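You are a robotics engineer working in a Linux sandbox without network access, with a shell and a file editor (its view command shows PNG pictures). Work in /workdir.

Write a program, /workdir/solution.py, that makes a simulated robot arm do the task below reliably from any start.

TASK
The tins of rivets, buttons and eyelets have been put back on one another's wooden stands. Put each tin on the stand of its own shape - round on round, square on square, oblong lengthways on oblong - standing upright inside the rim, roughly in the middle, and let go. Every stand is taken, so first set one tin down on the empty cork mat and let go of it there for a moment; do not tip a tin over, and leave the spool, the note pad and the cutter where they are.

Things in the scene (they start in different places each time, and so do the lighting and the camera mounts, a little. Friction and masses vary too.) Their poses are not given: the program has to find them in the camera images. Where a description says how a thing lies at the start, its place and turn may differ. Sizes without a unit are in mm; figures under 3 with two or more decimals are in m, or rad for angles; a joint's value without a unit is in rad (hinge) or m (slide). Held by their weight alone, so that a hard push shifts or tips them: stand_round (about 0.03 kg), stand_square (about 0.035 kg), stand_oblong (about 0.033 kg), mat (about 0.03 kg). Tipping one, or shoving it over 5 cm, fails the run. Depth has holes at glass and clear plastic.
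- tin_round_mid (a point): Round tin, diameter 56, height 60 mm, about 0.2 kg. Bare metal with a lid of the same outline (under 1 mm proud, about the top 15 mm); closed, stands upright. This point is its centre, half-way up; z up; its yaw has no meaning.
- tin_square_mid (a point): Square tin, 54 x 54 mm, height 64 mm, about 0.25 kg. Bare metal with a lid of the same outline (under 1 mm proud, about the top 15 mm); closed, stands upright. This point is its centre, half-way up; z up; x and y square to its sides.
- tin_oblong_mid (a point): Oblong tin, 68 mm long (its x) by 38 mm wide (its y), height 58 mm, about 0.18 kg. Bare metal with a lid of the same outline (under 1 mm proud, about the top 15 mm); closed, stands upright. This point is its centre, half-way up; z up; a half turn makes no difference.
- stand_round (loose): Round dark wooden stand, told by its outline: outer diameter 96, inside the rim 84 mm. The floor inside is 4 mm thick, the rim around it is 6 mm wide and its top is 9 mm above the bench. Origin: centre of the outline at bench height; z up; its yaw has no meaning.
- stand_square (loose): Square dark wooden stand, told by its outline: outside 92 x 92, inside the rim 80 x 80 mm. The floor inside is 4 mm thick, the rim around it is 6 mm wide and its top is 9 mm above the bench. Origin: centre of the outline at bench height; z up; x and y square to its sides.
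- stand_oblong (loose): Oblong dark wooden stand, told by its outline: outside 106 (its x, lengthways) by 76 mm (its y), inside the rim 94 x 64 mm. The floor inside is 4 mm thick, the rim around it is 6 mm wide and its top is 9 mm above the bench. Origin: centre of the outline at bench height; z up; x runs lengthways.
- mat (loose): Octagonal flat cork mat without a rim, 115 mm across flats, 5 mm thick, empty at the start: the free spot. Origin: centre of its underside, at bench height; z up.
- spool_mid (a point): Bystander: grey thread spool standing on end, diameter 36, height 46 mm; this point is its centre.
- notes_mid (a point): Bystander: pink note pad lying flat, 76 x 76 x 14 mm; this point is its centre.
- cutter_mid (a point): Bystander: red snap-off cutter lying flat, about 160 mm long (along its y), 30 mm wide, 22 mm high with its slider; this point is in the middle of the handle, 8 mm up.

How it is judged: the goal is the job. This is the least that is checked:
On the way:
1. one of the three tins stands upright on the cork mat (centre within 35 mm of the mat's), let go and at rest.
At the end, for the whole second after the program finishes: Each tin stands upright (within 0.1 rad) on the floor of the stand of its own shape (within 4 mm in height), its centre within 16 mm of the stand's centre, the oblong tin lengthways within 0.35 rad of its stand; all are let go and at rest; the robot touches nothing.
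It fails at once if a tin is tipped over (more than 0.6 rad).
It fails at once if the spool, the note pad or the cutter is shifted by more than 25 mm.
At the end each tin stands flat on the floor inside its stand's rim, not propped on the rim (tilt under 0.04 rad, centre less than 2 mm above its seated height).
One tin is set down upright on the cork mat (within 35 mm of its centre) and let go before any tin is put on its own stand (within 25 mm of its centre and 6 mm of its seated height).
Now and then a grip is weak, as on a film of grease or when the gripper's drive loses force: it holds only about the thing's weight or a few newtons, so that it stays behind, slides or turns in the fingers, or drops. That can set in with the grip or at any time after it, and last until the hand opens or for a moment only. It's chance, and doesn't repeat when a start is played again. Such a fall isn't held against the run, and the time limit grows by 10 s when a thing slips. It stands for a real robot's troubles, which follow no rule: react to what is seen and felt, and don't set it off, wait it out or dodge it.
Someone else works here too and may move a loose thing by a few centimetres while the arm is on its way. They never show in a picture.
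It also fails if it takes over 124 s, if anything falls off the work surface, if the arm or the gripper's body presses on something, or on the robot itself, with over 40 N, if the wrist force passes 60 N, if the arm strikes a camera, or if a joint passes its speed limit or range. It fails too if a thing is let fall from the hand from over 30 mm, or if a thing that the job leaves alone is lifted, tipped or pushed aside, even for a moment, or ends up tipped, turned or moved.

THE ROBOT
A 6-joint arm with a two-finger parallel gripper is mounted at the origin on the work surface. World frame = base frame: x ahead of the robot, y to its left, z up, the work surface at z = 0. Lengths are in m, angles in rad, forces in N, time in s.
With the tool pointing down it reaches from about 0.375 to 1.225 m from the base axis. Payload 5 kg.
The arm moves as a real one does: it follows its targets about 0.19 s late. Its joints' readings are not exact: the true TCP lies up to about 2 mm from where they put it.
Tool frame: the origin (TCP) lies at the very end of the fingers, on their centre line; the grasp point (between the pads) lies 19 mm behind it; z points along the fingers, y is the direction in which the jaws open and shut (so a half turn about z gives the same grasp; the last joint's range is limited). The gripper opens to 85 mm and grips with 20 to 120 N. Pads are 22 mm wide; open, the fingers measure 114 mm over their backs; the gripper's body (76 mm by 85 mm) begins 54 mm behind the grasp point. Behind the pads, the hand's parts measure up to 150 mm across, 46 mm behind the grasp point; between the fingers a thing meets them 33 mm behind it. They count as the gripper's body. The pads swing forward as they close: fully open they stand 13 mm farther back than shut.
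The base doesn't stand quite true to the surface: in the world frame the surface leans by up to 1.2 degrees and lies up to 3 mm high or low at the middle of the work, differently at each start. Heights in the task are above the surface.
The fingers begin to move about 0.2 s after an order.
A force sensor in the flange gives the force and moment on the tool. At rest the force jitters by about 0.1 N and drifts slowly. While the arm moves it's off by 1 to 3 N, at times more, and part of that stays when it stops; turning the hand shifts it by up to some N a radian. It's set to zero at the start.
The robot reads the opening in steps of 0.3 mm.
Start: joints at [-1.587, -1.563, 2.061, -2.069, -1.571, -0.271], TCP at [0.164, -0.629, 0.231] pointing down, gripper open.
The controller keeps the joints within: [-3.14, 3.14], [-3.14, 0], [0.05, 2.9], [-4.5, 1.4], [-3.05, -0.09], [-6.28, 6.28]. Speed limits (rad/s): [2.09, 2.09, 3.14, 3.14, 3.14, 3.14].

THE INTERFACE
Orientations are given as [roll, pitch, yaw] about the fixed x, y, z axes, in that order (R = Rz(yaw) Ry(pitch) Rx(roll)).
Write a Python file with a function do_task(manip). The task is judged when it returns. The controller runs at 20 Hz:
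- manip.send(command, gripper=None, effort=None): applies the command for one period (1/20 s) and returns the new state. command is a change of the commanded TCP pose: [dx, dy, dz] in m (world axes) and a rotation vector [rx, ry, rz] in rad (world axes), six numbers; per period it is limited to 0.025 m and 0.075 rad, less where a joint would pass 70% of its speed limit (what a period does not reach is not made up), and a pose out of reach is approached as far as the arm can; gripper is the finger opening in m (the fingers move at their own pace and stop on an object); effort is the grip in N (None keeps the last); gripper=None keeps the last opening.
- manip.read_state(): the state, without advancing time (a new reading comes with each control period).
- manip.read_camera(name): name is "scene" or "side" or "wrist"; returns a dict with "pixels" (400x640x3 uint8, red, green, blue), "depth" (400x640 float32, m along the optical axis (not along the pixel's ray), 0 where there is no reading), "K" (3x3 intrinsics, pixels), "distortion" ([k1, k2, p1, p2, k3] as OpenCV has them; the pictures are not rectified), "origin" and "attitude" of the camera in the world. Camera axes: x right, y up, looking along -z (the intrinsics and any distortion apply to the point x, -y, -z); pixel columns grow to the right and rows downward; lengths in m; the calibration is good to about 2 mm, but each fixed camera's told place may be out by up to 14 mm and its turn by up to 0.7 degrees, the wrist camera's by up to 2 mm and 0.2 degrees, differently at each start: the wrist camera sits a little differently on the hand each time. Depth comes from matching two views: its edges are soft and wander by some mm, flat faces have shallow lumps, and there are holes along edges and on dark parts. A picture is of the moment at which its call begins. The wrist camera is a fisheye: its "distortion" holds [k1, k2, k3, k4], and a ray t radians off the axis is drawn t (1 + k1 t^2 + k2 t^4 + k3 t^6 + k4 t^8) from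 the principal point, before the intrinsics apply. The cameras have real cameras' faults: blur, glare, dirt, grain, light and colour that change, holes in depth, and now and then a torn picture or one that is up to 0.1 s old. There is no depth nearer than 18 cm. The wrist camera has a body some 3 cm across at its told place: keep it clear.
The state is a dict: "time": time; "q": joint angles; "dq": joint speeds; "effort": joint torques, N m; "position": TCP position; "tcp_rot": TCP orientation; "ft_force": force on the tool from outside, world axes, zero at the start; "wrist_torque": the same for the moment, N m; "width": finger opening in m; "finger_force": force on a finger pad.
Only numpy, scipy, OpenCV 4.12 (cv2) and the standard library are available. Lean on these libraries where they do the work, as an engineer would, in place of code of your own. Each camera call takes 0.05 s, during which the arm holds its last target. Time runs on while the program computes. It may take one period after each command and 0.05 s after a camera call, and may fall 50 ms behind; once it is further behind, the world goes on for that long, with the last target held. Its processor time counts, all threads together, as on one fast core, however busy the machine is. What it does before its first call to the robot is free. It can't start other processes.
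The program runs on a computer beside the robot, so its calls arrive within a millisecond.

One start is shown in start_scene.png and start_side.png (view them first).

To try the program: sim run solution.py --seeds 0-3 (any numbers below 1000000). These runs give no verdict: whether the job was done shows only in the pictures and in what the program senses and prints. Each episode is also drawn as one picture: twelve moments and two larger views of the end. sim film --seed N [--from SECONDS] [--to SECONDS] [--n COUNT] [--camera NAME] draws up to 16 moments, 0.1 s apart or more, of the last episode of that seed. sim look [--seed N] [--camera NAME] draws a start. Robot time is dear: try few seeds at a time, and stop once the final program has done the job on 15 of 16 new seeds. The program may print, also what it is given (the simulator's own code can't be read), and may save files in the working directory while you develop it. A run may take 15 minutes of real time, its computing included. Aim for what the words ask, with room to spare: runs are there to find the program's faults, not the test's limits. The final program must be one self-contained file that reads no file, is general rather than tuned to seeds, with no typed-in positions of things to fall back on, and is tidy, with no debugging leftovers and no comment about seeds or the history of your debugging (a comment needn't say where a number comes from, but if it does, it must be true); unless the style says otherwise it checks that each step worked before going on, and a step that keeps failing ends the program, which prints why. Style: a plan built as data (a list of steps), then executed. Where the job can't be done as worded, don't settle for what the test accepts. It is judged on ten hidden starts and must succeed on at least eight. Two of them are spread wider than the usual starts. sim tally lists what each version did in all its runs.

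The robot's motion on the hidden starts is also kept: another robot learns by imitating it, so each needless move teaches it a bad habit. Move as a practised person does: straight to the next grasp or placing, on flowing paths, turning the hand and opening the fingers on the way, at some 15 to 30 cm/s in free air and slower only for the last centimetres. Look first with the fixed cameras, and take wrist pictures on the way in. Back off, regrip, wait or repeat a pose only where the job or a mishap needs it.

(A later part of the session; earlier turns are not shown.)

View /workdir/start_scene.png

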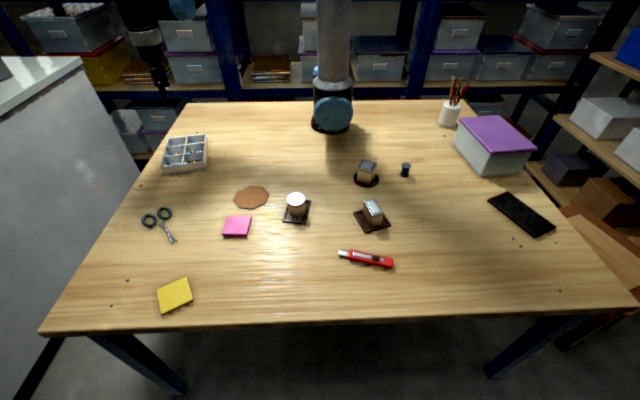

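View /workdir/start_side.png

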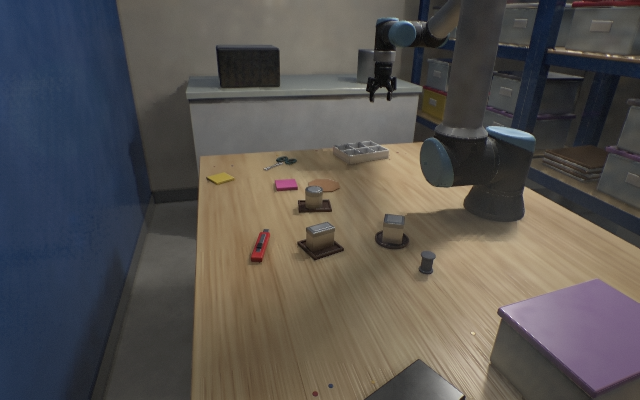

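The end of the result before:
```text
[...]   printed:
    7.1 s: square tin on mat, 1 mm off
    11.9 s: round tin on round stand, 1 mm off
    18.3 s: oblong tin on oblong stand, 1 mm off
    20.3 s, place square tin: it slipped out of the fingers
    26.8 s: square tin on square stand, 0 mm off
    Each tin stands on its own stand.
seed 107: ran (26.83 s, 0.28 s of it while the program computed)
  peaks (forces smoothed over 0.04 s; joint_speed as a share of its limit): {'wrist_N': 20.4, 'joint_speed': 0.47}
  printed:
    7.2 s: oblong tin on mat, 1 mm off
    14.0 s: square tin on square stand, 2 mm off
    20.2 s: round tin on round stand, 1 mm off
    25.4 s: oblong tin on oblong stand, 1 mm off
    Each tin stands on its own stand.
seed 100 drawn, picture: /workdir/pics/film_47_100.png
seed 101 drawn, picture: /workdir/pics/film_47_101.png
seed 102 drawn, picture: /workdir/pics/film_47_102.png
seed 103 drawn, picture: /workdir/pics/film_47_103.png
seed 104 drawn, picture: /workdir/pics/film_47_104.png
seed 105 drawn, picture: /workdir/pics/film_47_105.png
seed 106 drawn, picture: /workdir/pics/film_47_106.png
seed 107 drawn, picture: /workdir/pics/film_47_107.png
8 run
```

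```bash
cd /workdir; sim film --seed 102 --from 11.4 --to 12.92 --n 16 --camera wrist; sim film --seed 102 --from 11.4 --to 12.92 --n 16 --camera side; ls -t pics | head -2
```

```text
picture: /workdir/pics/part_0_102.png
picture: /workdir/pics/part_1_102.png
part_1_102.png
part_0_102.png
```

View /workdir/pics/part_0_102.png

View /workdir/pics/part_1_102.png

```bash
cd /workdir; cat solution.py
```

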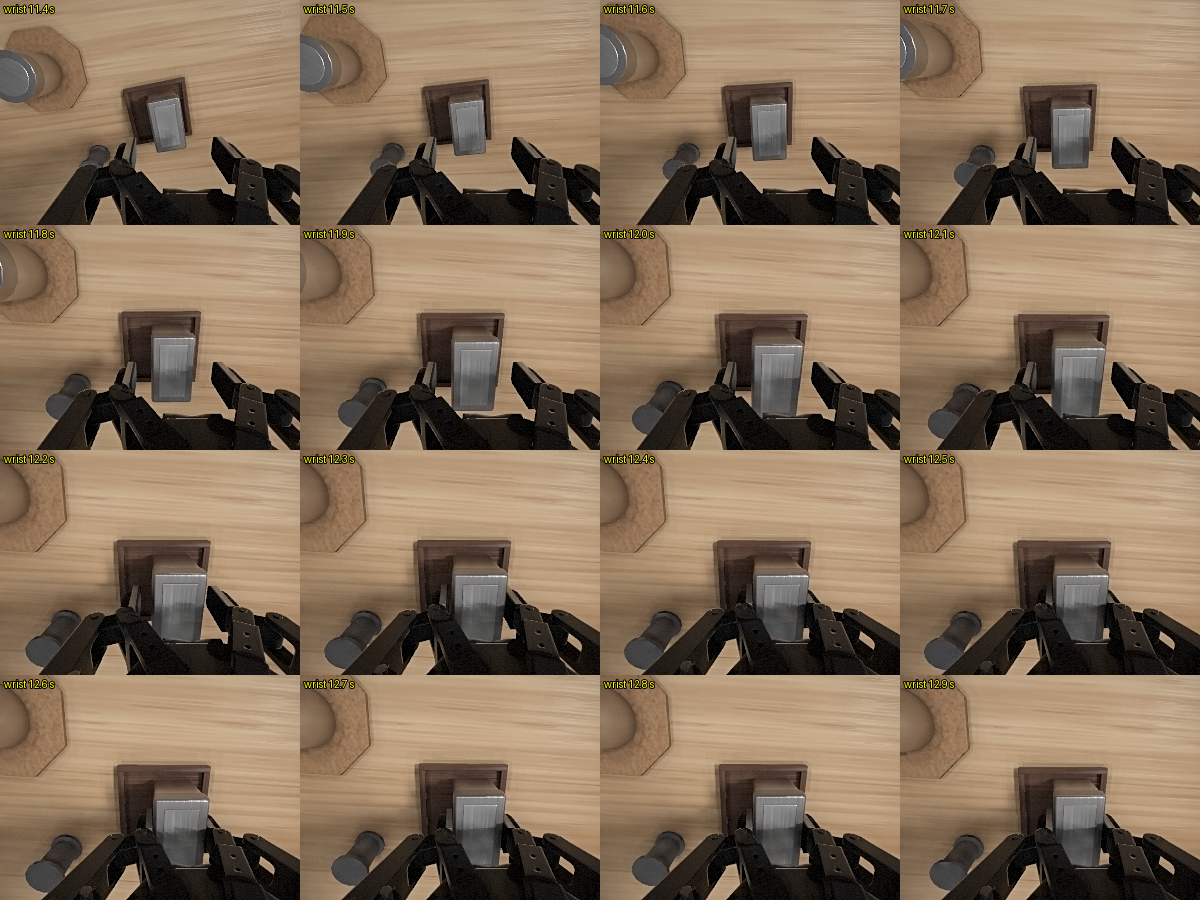

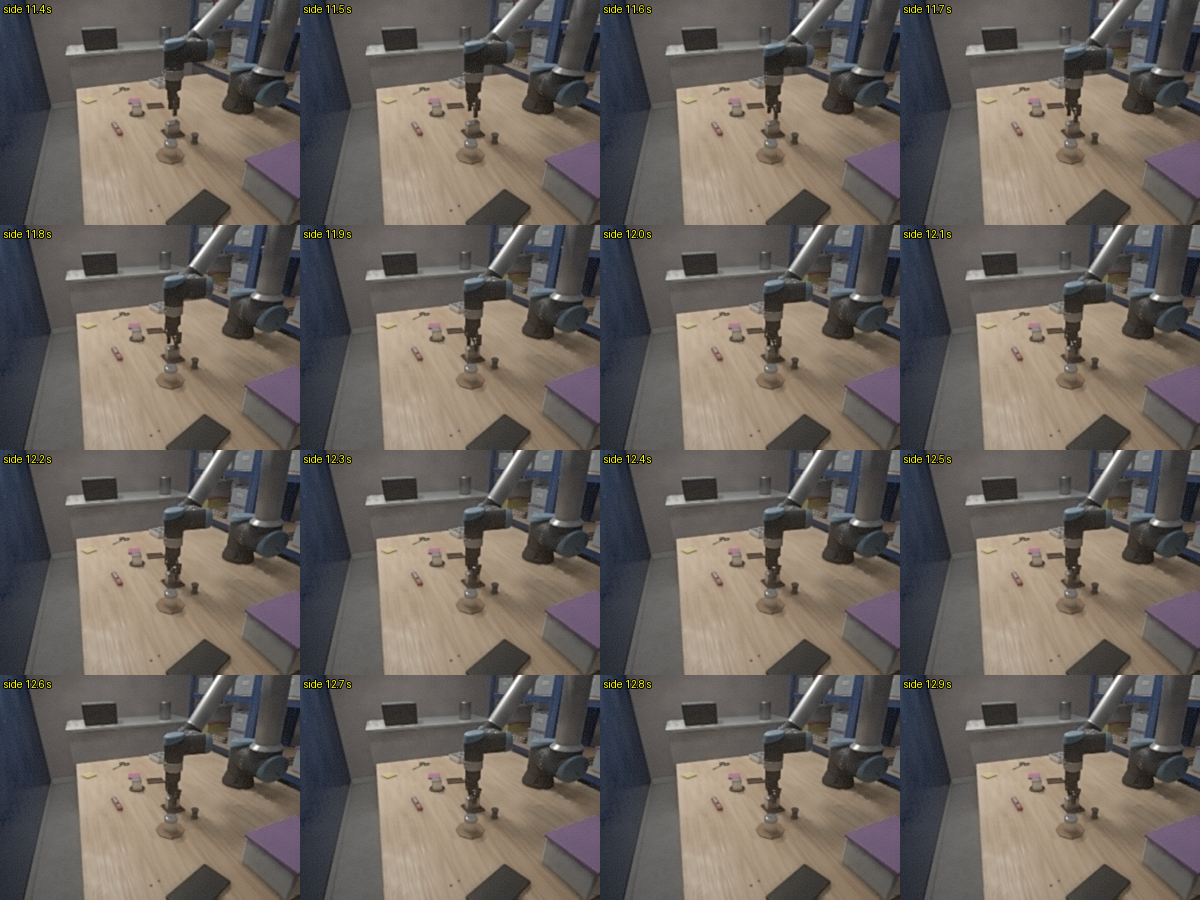

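```text
"""Put each tin on the stand of its own shape, using the cork mat as the free spot.

The fixed cameras give the layout, from which the plan is built as a list of steps.
The wrist camera refines each target on the way in, watches the tin in the hand and
checks each placing on the way out.

Positions are bench coordinates: world x and y, and the height above the bench.
"""
import itertools
from collections import Counter, deque, namedtuple
from dataclasses import dataclass

import cv2
import numpy as np
from scipy.spatial.transform import Rotation

cv2.setNumThreads(1)


class Failure(Exception):
    """The job cannot go on."""


class Mishap(Exception):
    """One attempt at a step went wrong; the step may be tried again."""


# ---------------------------------------------------------------- the things

@dataclass(frozen=True)
class Shape:
    role: str           # tin, stand or mat
    form: str           # round, square, oblong or octagon
    length: float
    width: float
    height: float
    seat: float = 0.0   # height at which a tin stands on it

    def __str__(self):
        return "mat" if self.role == "mat" else f"{self.form} {self.role}"

    @property
    def period(self):
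        """The smallest turn that leaves the outline as it was; 0 if any turn does."""
        return {"round": 0.0, "octagon": np.pi / 4, "square": np.pi / 2, "oblong": np.pi}[self.form]

    @property
    def radius(self):
        boxy = self.form in ("square", "oblong")
        return np.hypot(self.length, self.width) / 2 if boxy else self.length / 2

    def outline(self, yaw=0.0):
        """48 points round the outline and their outward normals."""
        sides = {"round": 48, "octagon": 8}.get(self.form, 4)
        side, place = np.divmod(np.arange(48), 48 // sides)
        angle = side * 2 * np.pi / sides
        normal = np.c_[np.cos(angle), np.sin(angle)]
        along = ((place + 0.5) * sides / 24 - 1) * np.tan(np.pi / sides) * 0.94
        points = (normal + along[:, None] * normal @ turn(np.pi / 2).T) * [self.length / 2, self.width / 2]
        return points @ turn(yaw).T, normal @ turn(yaw).T


FORMS = ("round", "square", "oblong")
TINS = {"round": Shape("tin", "round", 0.056, 0.056, 0.060),
        "square": Shape("tin", "square", 0.054, 0.054, 0.064),
        "oblong": Shape("tin", "oblong", 0.068, 0.038, 0.058)}
STANDS = {"round": Shape("stand", "round", 0.096, 0.096, 0.009, 0.004),
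          "square": Shape("stand", "square", 0.092, 0.092, 0.009, 0.004),
          "oblong": Shape("stand", "oblong", 0.106, 0.076, 0.009, 0.004)}
MAT = Shape("mat", "octagon", 0.115, 0.115, 0.005, 0.005)
LID = 0.001             # a lid stands this much proud of its tin


@dataclass(eq=False)
class Thing:
    """What is believed about one tin, stand or mat."""
    shape: Shape
    xy: np.ndarray
    yaw: float
    base: float = 0.0   # height of its underside
    tilt: float = 0.0

    @property
    def top(self):
        return self.base + self.shape.height

    def ring(self, margin, height):
        """Points on its outline, grown by a margin, at a height."""
        points, normals = self.shape.outline(self.yaw)
        return np.c_[self.xy + points + margin * normals, np.full(len(points), height)]

    def update(self, seen):
        """Take in a new sighting: averaged if it agrees with the old belief, else as it is."""
        turned = wrap(seen.yaw - self.yaw, self.shape.period)
        share = 0.5 if distance(seen.xy, self.xy) < 0.003 and abs(turned) < 0.06 else 1.0
        self.xy, self.yaw = self.xy + share * (seen.xy - self.xy), self.yaw + share * turned
        self.base, self.tilt = seen.base, seen.tilt


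def turn(angle):
    c, s = np.cos(angle), np.sin(angle)
    return np.array([[c, -s], [s, c]])


def wrap(angle, period):
    return (angle + period / 2) % period - period / 2 if period else 0.0


def distance(a, b):
    return float(np.hypot(a[0] - b[0], a[1] - b[1]))


def bench_frame(plane, xy):
    """Rotation and shift from bench to world coordinates, for the plane z = ax + by + c near xy."""
    normal = np.array([-plane[0], -plane[1], 1.0])
    rot = Rotation.from_rotvec(np.cross([0, 0, 1], normal / np.linalg.norm(normal))).as_matrix()
    return rot, np.r_[xy, plane @ np.r_[xy, 1]] - rot @ np.r_[xy, 0]


# ---------------------------------------------------------------- pictures

WORK_AREA = np.array([[0.15, -0.55], [0.95, 0.55]])   # the part of the bench that is searched
CAMERA_RISE = 0.143                                   # the wrist camera's height over the TCP
LID_RANGE = 0.043                                     # it has depth on a lid with the TCP this far above,
BENCH_RANGE = 0.052                                   # and on the bench round a held tin from this height
HAND_ROW = 255                                        # the fingers show below this row of a wrist picture

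# support: how much of the outline lies on edges; agreement: the same, of the part in view;
# pinned: how well those edges fix the place in the weakest direction.
Fit = namedtuple("Fit", "xy yaw score support agreement pinned")


class Lens:
    """A camera's optics, in OpenCV's camera axes."""

    def __init__(self, frame):
        self.K = np.array(frame["K"], float)
        self.D = np.array(frame["distortion"], float)
        self.fisheye = len(self.D) == 4
        self.model = cv2.fisheye if self.fisheye else cv2
        rows, cols = frame["depth"].shape
        grid = np.stack(np.meshgrid(np.arange(1.5, cols, 4), np.arange(1.5, rows, 4)), -1)
        rays = self.model.undistortPoints(grid.reshape(-1, 1, 2), self.K, self.D).reshape(grid.shape)
        rays = cv2.resize(rays.astype(np.float32), (cols, rows))
        self.rays = np.dstack([rays, np.ones((rows, cols), np.float32)])

    def project(self, points):
        zero = np.zeros(3)
        return self.model.projectPoints(points.reshape(-1, 1, 3), zero, zero, self.K, self.D)[0].reshape(-1, 2)

    def plane_map(self, corner, step_u, step_v, size):
        """The pixels that show a flat grid, as maps for cv2.remap."""
        warp = np.linalg.inv(np.c_[step_u, step_v, corner])
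        return self.model.initUndistortRectifyMap(self.K, self.D, warp, np.eye(3), size, cv2.CV_32FC1)


class View:
    """One picture, levelled on the bench that its own depth shows."""

    def __init__(self, frame, lens, plane, slack):
        self.lens, self.pixels, self.depth = lens, frame["pixels"], frame["depth"]
        self.world_rot = Rotation.from_euler("xyz", frame["attitude"]).as_matrix() * [1, -1, -1]
        self.world_origin = np.array(frame["origin"], float)
        self.plane, self.sees_bench = self._fit_bench(plane, slack)
        rot, shift = bench_frame(self.plane, self.world_origin[:2])
        self.rot, self.origin = rot.T @ self.world_rot, rot.T @ (self.world_origin - shift)
        self.valid = self.depth > 0
        self.height = self.depth * (lens.rays @ self.rot[2].astype(np.float32)) + np.float32(self.origin[2])
        self.hidden = np.zeros(self.depth.shape, np.uint8)   # what covers the bench without giving depth
        if lens.fisheye:
            self.hidden[HAND_ROW:] = 1

    def _fit_bench(self, guess, slack):
        depth = self.depth[2::6, 2::6]
        points = (self.lens.rays[2::6, 2::6] * depth[..., None])[depth > 0] @ self.world_rot.T + self.world_origin
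        if not self.lens.fisheye:
            points = points[in_work_area(points)]
        basis = np.c_[points[:, :2], np.ones(len(points))]
        plane, near = guess, np.abs(points[:, 2] - basis @ guess) < slack
        for _ in range(7):
            if near.sum() < 600:
                return guess, False
            plane = np.linalg.solve(basis[near].T @ basis[near], basis[near].T @ points[near, 2])
            error = np.abs(points[:, 2] - basis @ plane)
            near = error < 3 * np.median(error[near])
        return (plane, True) if np.hypot(*plane[:2]) < 0.06 else (guess, False)

    def points(self, mask):
        """Bench coordinates of the chosen pixels that have a depth."""
        mask = mask & self.valid
        return (self.lens.rays[mask] * self.depth[mask][:, None]) @ self.rot.T + self.origin

    def pixels_of(self, points):
        return self.lens.project((points - self.origin) @ self.rot)

    def _fill(self, image, points):
        return cv2.fillConvexPoly(image, cv2.convexHull(np.round(self.pixels_of(points)).astype(np.int32)), 1)

    def hide(self, tin):
        self._fill(self.hidden, np.vstack([tin.ring(0.003, tin.base), tin.ring(0.003, tin.top)]))

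    def lid_mask(self, tin):
        return self._fill(np.zeros_like(self.hidden), tin.ring(-0.005, tin.top)) > 0


def in_work_area(points):
    return np.all((points[:, :2] > WORK_AREA[0]) & (points[:, :2] < WORK_AREA[1]), axis=1)


class EdgeMap:
    """A top-down map of the edges that a tin, a stand or the mat would show around a place.

    Each cell holds the outward direction of an edge (at most of unit length) and whether it is in view.
    """

    def __init__(self, view, role, top, centre, reach, cell=0.002):
        thickness = {"tin": 0.004, "stand": STANDS["round"].height, "mat": MAT.height}[role]
        level = top - thickness / 2
        half = int((reach + (0.05 if role == "tin" else 0.08)) / cell)
        self.cell, self.centre, self.reach = cell, np.array(centre), reach
        self.corner = self.centre - half * cell
        self.blur = 0.002 if view.lens.fisheye else 0.003
        # Seen aslant, a thing's outline is drawn out along the line of sight.
        self.smear = (self.centre - view.origin[:2]) / (view.origin[2] - level) * thickness / 2
        maps = view.lens.plane_map((np.r_[self.corner, level] - view.origin) @ view.rot,
                                   view.rot[0] * cell, view.rot[1] * cell, (2 * half + 1,) * 2)
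        height = cv2.remap(view.height, *maps, cv2.INTER_NEAREST)
        valid = cv2.remap(view.depth, *maps, cv2.INTER_NEAREST) > 0
        hidden = cv2.remap(view.hidden, *maps, cv2.INTER_NEAREST, borderValue=1) > 0
        clear = valid | ~hidden
        red, green, blue = cv2.split(np.log(cv2.remap(view.pixels, *maps, cv2.INTER_LINEAR).astype(np.float32) + 6))

        # A cue is (an image that is higher on the thing, where it is known, its usual contrast).
        if role == "tin" and view.lens.fisheye:
            lid = np.where(valid, np.clip((height - top) / 0.008 + 1.25, 0, 1), 0.5)
            lid = np.where(valid, lid, np.maximum(lid, cv2.morphologyEx(lid, cv2.MORPH_CLOSE, np.ones((5, 5)))))
            cues = [(lid, clear, 0.3)]
        elif role == "tin":
            cues = [(blue - red, clear, 0.2)]
        else:
            low = cv2.dilate((valid & (height > 0.018)).astype(np.uint8), np.ones((3, 3))) == 0
            if role == "stand":
                cues = [(-(red + green + blue) / 3, clear & low, 0.35)]
            else:
                cues = [(red - 0.8 * green - 0.4 * blue, clear & low, 0.08)]
            if view.lens.fisheye:
                cues.append((np.clip(height / top, 0, 1), valid & low, 0.35))
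        total = sum(self._edges(*cue) for cue in cues)
        strength = np.hypot(total[..., :1], total[..., 1:2])
        self.field = np.dstack([total[..., :2] / np.maximum(strength, 1), total[..., 2] > 0])

    def _edges(self, image, known, contrast):
        sigma = self.blur / self.cell
        weight = cv2.GaussianBlur(known.astype(np.float32), (0, 0), sigma)
        smooth = cv2.GaussianBlur((image * known).astype(np.float32), (0, 0), sigma) / np.maximum(weight, 1e-3)
        dy, dx = np.gradient(smooth * np.float32(-sigma * np.sqrt(2 * np.pi)))
        size = np.sqrt(dx ** 2 + dy ** 2 + contrast ** 2)
        return np.dstack([dx / size, dy / size, np.ones_like(dx)]) * (weight > 0.7)[..., None]

    def _outline(self, shape, yaw):
        points, normals = shape.outline(yaw)
        far_side = np.tanh(4 * normals @ self.smear / (np.hypot(*self.smear) + 1e-9))
        return points + far_side[:, None] * self.smear, normals

    def find(self, shape, yaws=None, avoid=()):
        """The best fit of the shape's outline, keeping out of the (centre, radius) discs in avoid."""
        if yaws is None or not shape.period:
            yaws = np.arange(0, shape.period + 1e-6, 0.16)
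        span = int(self.reach / self.cell)
        first = len(self.field) // 2 - span
        windows = np.lib.stride_tricks.sliding_window_view(
            np.ascontiguousarray(self.field.transpose(2, 0, 1)), (2 * span + 1,) * 2, axis=(1, 2))
        places = self.centre + self.cell * np.stack(np.meshgrid(*[np.arange(-span, span + 1)] * 2), -1)
        barred = sum(np.linalg.norm(places - xy, axis=-1) < radius for xy, radius in avoid)
        best = (-np.inf, None, None)
        for yaw in yaws:
            points, normals = self._outline(shape, yaw)
            u, v = (first + np.round(points / self.cell).astype(int)).T
            weights = np.r_[normals.T, np.full((1, len(u)), -0.25)].astype(np.float32)
            scores = np.tensordot(weights, windows[:, v, u], 2) - 1000 * barred
            peak = np.unravel_index(np.argmax(scores), scores.shape)
            if scores[peak] > best[0]:
                best = (scores[peak], places[peak], yaw)
        return self._refine(shape, *best[1:])

    def _sample(self, points):
        grid = ((points - self.corner) / self.cell).astype(np.float32)
        return cv2.remap(self.field, grid, None, cv2.INTER_LINEAR)

    def _refine(self, shape, xy, yaw):
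        offsets = np.linspace(-2.5, 2.5, 11) * self.blur
        for _ in range(3):
            points, normals = self._outline(shape, yaw)
            field = self._sample((xy + points)[:, None] + offsets[:, None] * normals[:, None])
            profile = np.maximum(np.einsum("ijk,ik->ij", field[..., :2], normals), 0) ** 4
            miss = profile @ offsets / (profile.sum(axis=1) + 1e-9)
            weight = profile.max(axis=1) / (1 + (miss / self.blur) ** 2)
            lever = (points[:, 0] * normals[:, 1] - points[:, 1] * normals[:, 0]) / shape.radius
            jacobian = np.c_[normals, lever * bool(shape.period)]
            step = np.linalg.solve(jacobian.T * weight @ jacobian + 0.1 * np.eye(3), jacobian.T @ (weight * miss))
            xy, yaw = xy + step[:2], yaw + step[2] / shape.radius
        points, normals = self._outline(shape, yaw)
        field = self._sample((xy + points)[None])[0]
        match = np.maximum(np.sum(field[:, :2] * normals, axis=1), 0)
        support, in_view = np.mean(match ** 2), np.mean(field[:, 2])
        return Fit(xy, yaw, support - 0.15 * in_view, support, support / max(in_view, 0.01),
                   np.linalg.eigvalsh(normals.T * match ** 2 @ normals / len(match))[0])


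# ---------------------------------------------------------------- the layout, from the fixed cameras

def tin_candidates(view):
    """Places where something of a tin's size and height stands."""
    points = view.points((view.height > 0.051) & (view.height < 0.15))
    points = points[in_work_area(points) & (np.hypot(points[:, 0], points[:, 1]) > 0.25)]
< truncated lines 316-726 >
... tin.base > spot.shape.seat + (0.0015 if tin.tilt > 0.04 else 0.003):
        return f"it does not stand flat on the {spot.shape}"
    return None


class Job:
    """The beliefs about the scene, the plan, and the steps that the plan names."""

    def __init__(self, manip):
        self.arm = Arm(manip)
        self.hold = None
        self.lost = set()       # tins whose place is not known
        for tries_left in (2, 1, 0):
            views = [self.arm.view("scene"), self.arm.view("side")]
            try:
                pairs = find_pairs(views)
                self.mat = find_mat(views, [stand for _, stand in pairs])
                break
            except Mishap as mishap:
                if not tries_left:
                    raise Failure(mishap) from None
        self.under = dict(pairs)    # the stand or mat that each tin is on
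        self.tins, self.spots = list(self.under), [*self.under.values(), self.mat]
        for tin, stand in pairs:
            tin.base = stand.shape.seat
        self.clutter = find_clutter(views[0], self.tins)
        self.plan = make_plan(pairs, self.mat, self.arm.position[:2])
        self.index = 0

    def run(self):
        """Carry out the plan. After a mishap a tin still in hand is placed again, any other picked again."""
        mishaps = Counter()
        while self.index < len(self.plan):
            step = self.plan[self.index]
            try:
                getattr(self, step.action)(step.tin, step.spot)
                self.index += 1
                if step.action == "check":
                    off = distance(step.tin.xy, step.spot.xy)
                    print(f"{self.arm.time:.1f} s: {step.tin.shape} on {step.spot.shape}, {off * 1000:.0f} mm off")
            except Mishap as mishap:
                print(f"{self.arm.time:.1f} s, {step.action} {step.tin.shape}: {mishap}")
                mishaps[step.tin, step.spot] += 1
                if mishaps[step.tin, step.spot] > MAX_MISHAPS:
                    raise Failure(f"the {step.tin.shape} could not be put on the {step.spot.shape}: {mishap}") from None
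                self.index = self.plan.index(step._replace(action="place" if self.hold else "pick"))

    # -- what is in the way

    def obstacles(self, but=None):
        """Rows of x, y, height and radius."""
        tins = [[*tin.xy, tin.top, tin.shape.radius] for tin in self.tins if tin is not but]
        return np.vstack([tins, np.c_[self.clutter, np.full(len(self.clutter), 0.012)]])

    def floor(self, path):
        """The least height of the TCP over each point of a path."""
        things = self.obstacles(self.hold and self.hold.tin)
        near = np.linalg.norm(path[:, None] - things[:, :2], axis=2) < things[:, 3] + 0.06
        tallest = np.max(near * things[:, 2], axis=1)
        if not self.hold:
            return np.maximum(tallest + 0.012, 0.08)
        # Where it was picked the hand first rises clear of the tin, in case that stays behind.
        at_source = np.linalg.norm(path - self.hold.tin.xy, axis=1) < 0.002
        return self.hold.hang + self.hold.slide + np.maximum(tallest + 0.03, np.where(at_source, 0.056, 0.04))

    def hand_yaw(self, tin, xy, yaw, period):
        """Of the yaws that repeat with the period, the nearest one that leaves the fingers room."""
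        now = self.arm.yaw
        options = now + wrap(yaw - now, period) + (period or np.pi / 12) * np.arange(-6, 7)
        options = options[np.abs(options - np.arctan2(xy[1], xy[0])) < 5.0]
        things = self.obstacles(tin)
        fingers = [0.014, opening_for(tin) / 2 + 0.022]

        def cost(option):
            outside = np.maximum(np.abs((things[:, :2] - xy) @ turn(option)) - fingers, 0)
            room = np.min(np.linalg.norm(outside, axis=1) - things[:, 3])
            return abs(option - now) + 150 * max(0.012 - room, 0)

        return min(options, key=cost)

    def grasp_yaw(self, tin):
        return self.hand_yaw(tin, tin.xy, tin.yaw, tin.shape.period)

    # -- looking

    def see_tin(self, view, tin, wide=False, glimpse=False):
        if view.origin[2] - CAMERA_RISE < tin.top + LID_RANGE - 0.01 * glimpse:
            return False
        seen = sight_tin(view, tin, [other for other in self.tins if other is not tin], wide, glimpse)
        if seen:
            tin.update(seen)
        return bool(seen)

    def see_spot(self, view, spot, wide=False):
        for tin in self.tins:
            if self.hold and tin is self.hold.tin:
                view.hide(self.hold.pose(view))
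            elif distance(tin.xy, view.origin) < 0.25:
                view.hide(tin)
        seen = sight_spot(view, spot, [other for other in self.spots if other is not spot], wide)
        if seen:
            spot.update(seen)
        return bool(seen)

    def attempt(self):
        """Paces a loop, and ends it with a mishap if it goes on too long."""
        deadline = self.arm.time + STEP_TIME
        while self.arm.time < deadline:
            yield
        raise Mishap("it takes too long")

    def search(self, thing, see):
        """Bring the wrist camera high over a thing's last known place and look for it all round."""
        arm = self.arm
        xy = thing.xy - turn(arm.yaw) @ [0.05 if self.hold else 0.0, 0]
        yaw, looks = arm.yaw, 0
        for _ in self.attempt():
            view = arm.step(*arm.steer(xy, yaw, SEARCH_HEIGHT, SEARCH_HEIGHT, self.floor),
                            look=arm.measured[2] > 0.1 and arm.picture_due(0.2))
            self.check_grip()
            if view and see(view, thing, wide=True):
                return True
            looks += bool(view) and arm.is_over(xy, yaw) and arm.measured[2] > SEARCH_HEIGHT - 0.01
            if looks > 1:
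                return False

    def find_tin(self, tin):
        """Look for a lost tin: with the wrist camera nearby, then where the fixed cameras show a stray one."""
        self.under[tin] = None
        if not self.search(tin, self.see_tin):
            others = [other.xy for other in self.tins if other is not tin]
            places = [xy for camera in ("scene", "side") for xy in tin_candidates(self.arm.view(camera))
                      if all(distance(xy, other) > 0.045 for other in others)]
            if places:
                tin.xy = min(places, key=lambda xy: distance(xy, tin.xy))
            if not places or not self.search(tin, self.see_tin):
                raise Mishap("it is not to be seen standing anywhere")
        self.lost.discard(tin)

    def check_grip(self):
        if self.hold and self.arm.state["width"] < self.hold.width - 0.006:
            tin, self.hold = self.hold.tin, None
            tin.xy, tin.yaw, tin.base = self.arm.measured[:2], self.arm.yaw, 0.0
            self.arm.opening = opening_for(tin)
            self.lost.add(tin)
            if self.arm.position[2] < self.arm.measured[2] - 0.003:     # the closing fingers must not land on it
                self.arm.halt(recoil=0.02)
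            raise Mishap("it slipped out of the fingers")

    # -- the steps

    def pick(self, tin, _spot):
        """Go to the tin, sighting it on the way in, and grip it."""
        arm = self.arm
        if tin in self.lost:
            self.find_tin(tin)
        arm.opening = opening_for(tin)
        sure = arm.is_over(tin.xy, arm.yaw) and arm.position[2] < tin.top - 0.02     # the fingers are still round it
        yaw, misses = arm.yaw if sure else self.grasp_yaw(tin), 0
        for _ in self.attempt():
            height = tin.top - GRASP_DEPTH if sure else tin.top + LID_RANGE + 0.012
            if sure and arm.is_over(tin.xy, yaw) and arm.position[2] < height + 0.004:
                break
            near = distance(arm.measured, tin.xy)
            view = arm.step(*arm.steer(tin.xy, yaw, height, LOOK_HEIGHT, self.floor),
                            look=near < 0.14 and arm.position[2] > 0.05 and arm.picture_due(0.25 if sure else 0.2))
            if arm.measured[2] < tin.top + 0.01 and arm.push > 8:
                arm.halt(recoil=0.02)
                self.lost.add(tin)
                raise Mishap("the fingers ran into something")
            if not view:
                continue
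            if self.see_tin(view, tin):
                yaw = yaw + wrap(tin.yaw - yaw, tin.shape.period) if sure else self.grasp_yaw(tin)
                sure, misses = True, 0
            elif lid_is_gone(view, tin):
                sure = False
            if not sure and near < 0.02 and arm.measured[2] > tin.top + LID_RANGE:
                misses += 1
                if misses > 2:
                    self.lost.add(tin)
                    raise Mishap("it is not where it was")
            spot = self.under[tin]
            if sure and spot:
                self.see_spot(view, spot)
                if distance(tin.xy, spot.xy) < 0.04:
                    tin.base, tin.tilt = spot.shape.seat, 0.0
        self.close_on(tin, yaw)

    def close_on(self, tin, yaw):
        arm = self.arm
        arm.opening = 0.0
        deadline = arm.time + 1.2
        while arm.time < deadline and arm.state["finger_force"] < WEAK_GRIP:
            arm.step(*arm.steer(tin.xy, yaw, tin.top - GRASP_DEPTH, LOOK_HEIGHT, self.floor))
        arm.step()
        width, force = arm.state["width"], arm.state["finger_force"]
        if abs(width - tin.shape.width) > 0.006 or force < WEAK_GRIP:
            self.let_go(tin)
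            if abs(width - tin.shape.width) > 0.006:
                self.lost.add(tin)
            raise Mishap(f"no good grip: {width * 1000:.0f} mm, {force:.0f} N")
        self.hold, self.under[tin] = Hold(tin, arm), None

    def let_go(self, tin):
        arm = self.arm
        arm.opening = opening_for(tin)
        deadline = arm.time + 1.0
        arm.step()
        while arm.time < deadline and arm.state["width"] < tin.shape.width + 0.008:
            arm.step()
        self.hold = None

    def put_back(self, tin):
        """Lower a tin again whose grip has faded as it was lifted."""
        arm, yaw, seated = self.arm, self.arm.yaw, tin.base + self.hold.hang
        arm.halt()
        for _ in self.attempt():
            weak = arm.state["finger_force"] < WEAK_GRIP     # then it slides back up as it lands, without a jolt
            height = seated + (0.0 if weak else 0.015)
            arm.step(*arm.steer(tin.xy, yaw, height, height, lambda path: np.zeros(len(path)), CREEP))
            self.check_grip()
            if arm.has_landed(seated + 0.005):
                break
        arm.halt()
        self.let_go(tin)
        raise Mishap("the grip faded")

    def place(self, tin, spot):
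        """Carry the tin to a stand or the mat, sighting that on the way in, touch down and let go."""
        arm, hold = self.arm, self.hold
        period = tin.shape.period if spot.shape.role == "stand" else 0.0
        yaw = self.hand_yaw(tin, spot.xy, spot.yaw, period)
        sure, misses = False, 0
        for _ in self.attempt():
            xy = spot.xy - turn(yaw) @ [hold.shift if abs(hold.shift) > 0.002 else 0, 0]
            seated = spot.shape.seat + hold.hang
            expected = seated + hold.slide
            if sure:
                height, creep = expected + hold.leeway, CREEP
            else:
                height, creep = expected + 0.035, 0.0
            near = distance(arm.measured, spot.xy)
            velocity, spin = arm.steer(xy, yaw, height, hold.hang + hold.slide + 0.07, self.floor, creep)
            if arm.position[2] < tin.base + hold.hang + 0.03:
                velocity[2] = min(velocity[2], LIFT_OFF)
            view = arm.step(velocity, spin,
                            look=arm.measured[2] > expected + 0.02 and arm.picture_due(0.2 if near < 0.14 else 0.4))
            self.check_grip()
            barely_lifted = distance(arm.position, tin.xy) < 0.002 and arm.measured[2] < tin.base + hold.hang + 0.013
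            if barely_lifted and arm.state["finger_force"] < WEAK_GRIP:
                self.put_back(tin)
            if arm.is_over(xy, yaw) and arm.has_landed(seated):
                break
            if not view:
                continue
            hold.watch(view)
            touch = seated + hold.slide + hold.leeway
            if sure and touch > height + 0.003 and arm.position[2] < touch + 0.01:     # it has just slid
                arm.halt()
            if near < 0.14 and self.see_spot(view, spot):
                sure, misses = True, 0
                yaw += wrap(spot.yaw - yaw, period)
            elif near < 0.03 and (not sure or arm.measured[2] > 0.062):
                misses += 1
                sure = sure and misses < 2
                if misses > 4:
                    if not self.search(spot, self.see_spot):
                        raise Mishap(f"the {spot.shape} is not to be seen")
                    misses = 0
        early = arm.measured[2] - expected
        arm.halt()
        if early > max(hold.leeway, 0.02):
            hold.askew = True
            raise Mishap(f"it touched down {early * 1000:.0f} mm too high")
        tin.xy = arm.measured[:2] + turn(arm.yaw) @ [hold.shift, 0]
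        tin.yaw, tin.base, tin.tilt = arm.yaw, spot.shape.seat, 0.0
        self.under[tin] = spot
        self.let_go(tin)

    def check(self, tin, spot):
        """Rise, setting off for the next tin, and see on the way that this one stands as it should."""
        arm = self.arm
        following = self.plan[self.index + 1].tin if self.index + 1 < len(self.plan) else None
        xy, yaw = (following.xy, self.grasp_yaw(following)) if following else (tin.xy, arm.yaw)
        misses = faults = 0

        def floor(path):
            return np.maximum(self.floor(path), tin.top + 0.03)

        for _ in self.attempt():
            view = arm.step(*arm.steer(xy, yaw, LOOK_HEIGHT, LOOK_HEIGHT, floor),
                            look=arm.measured[2] > tin.top + LID_RANGE - 0.014)
            if not view:
                continue
            if self.see_tin(view, tin, glimpse=True):
                self.see_spot(view, spot)
                fault = placing_fault(tin, spot)
                if not fault:
                    return
                faults += 1
                if faults > 1:      # one picture alone may be torn
                    self.under[tin] = None
                    raise Mishap(fault)
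            misses += 1
            if misses > 2:
                xy, yaw = tin.xy, arm.yaw
            if misses > 20:
                self.lost.add(tin)
                raise Mishap("it is not where it was set down")

    def come_to_rest(self):
        while np.linalg.norm(self.arm.velocity) + abs(self.arm.spin) > 1e-6:
            self.arm.step()


def do_task(manip):
    try:
        job = Job(manip)
        job.run()
        job.come_to_rest()
        print("Each tin stands on its own stand.")
    except Failure as failure:
        print(f"Stopped: {failure}")
```

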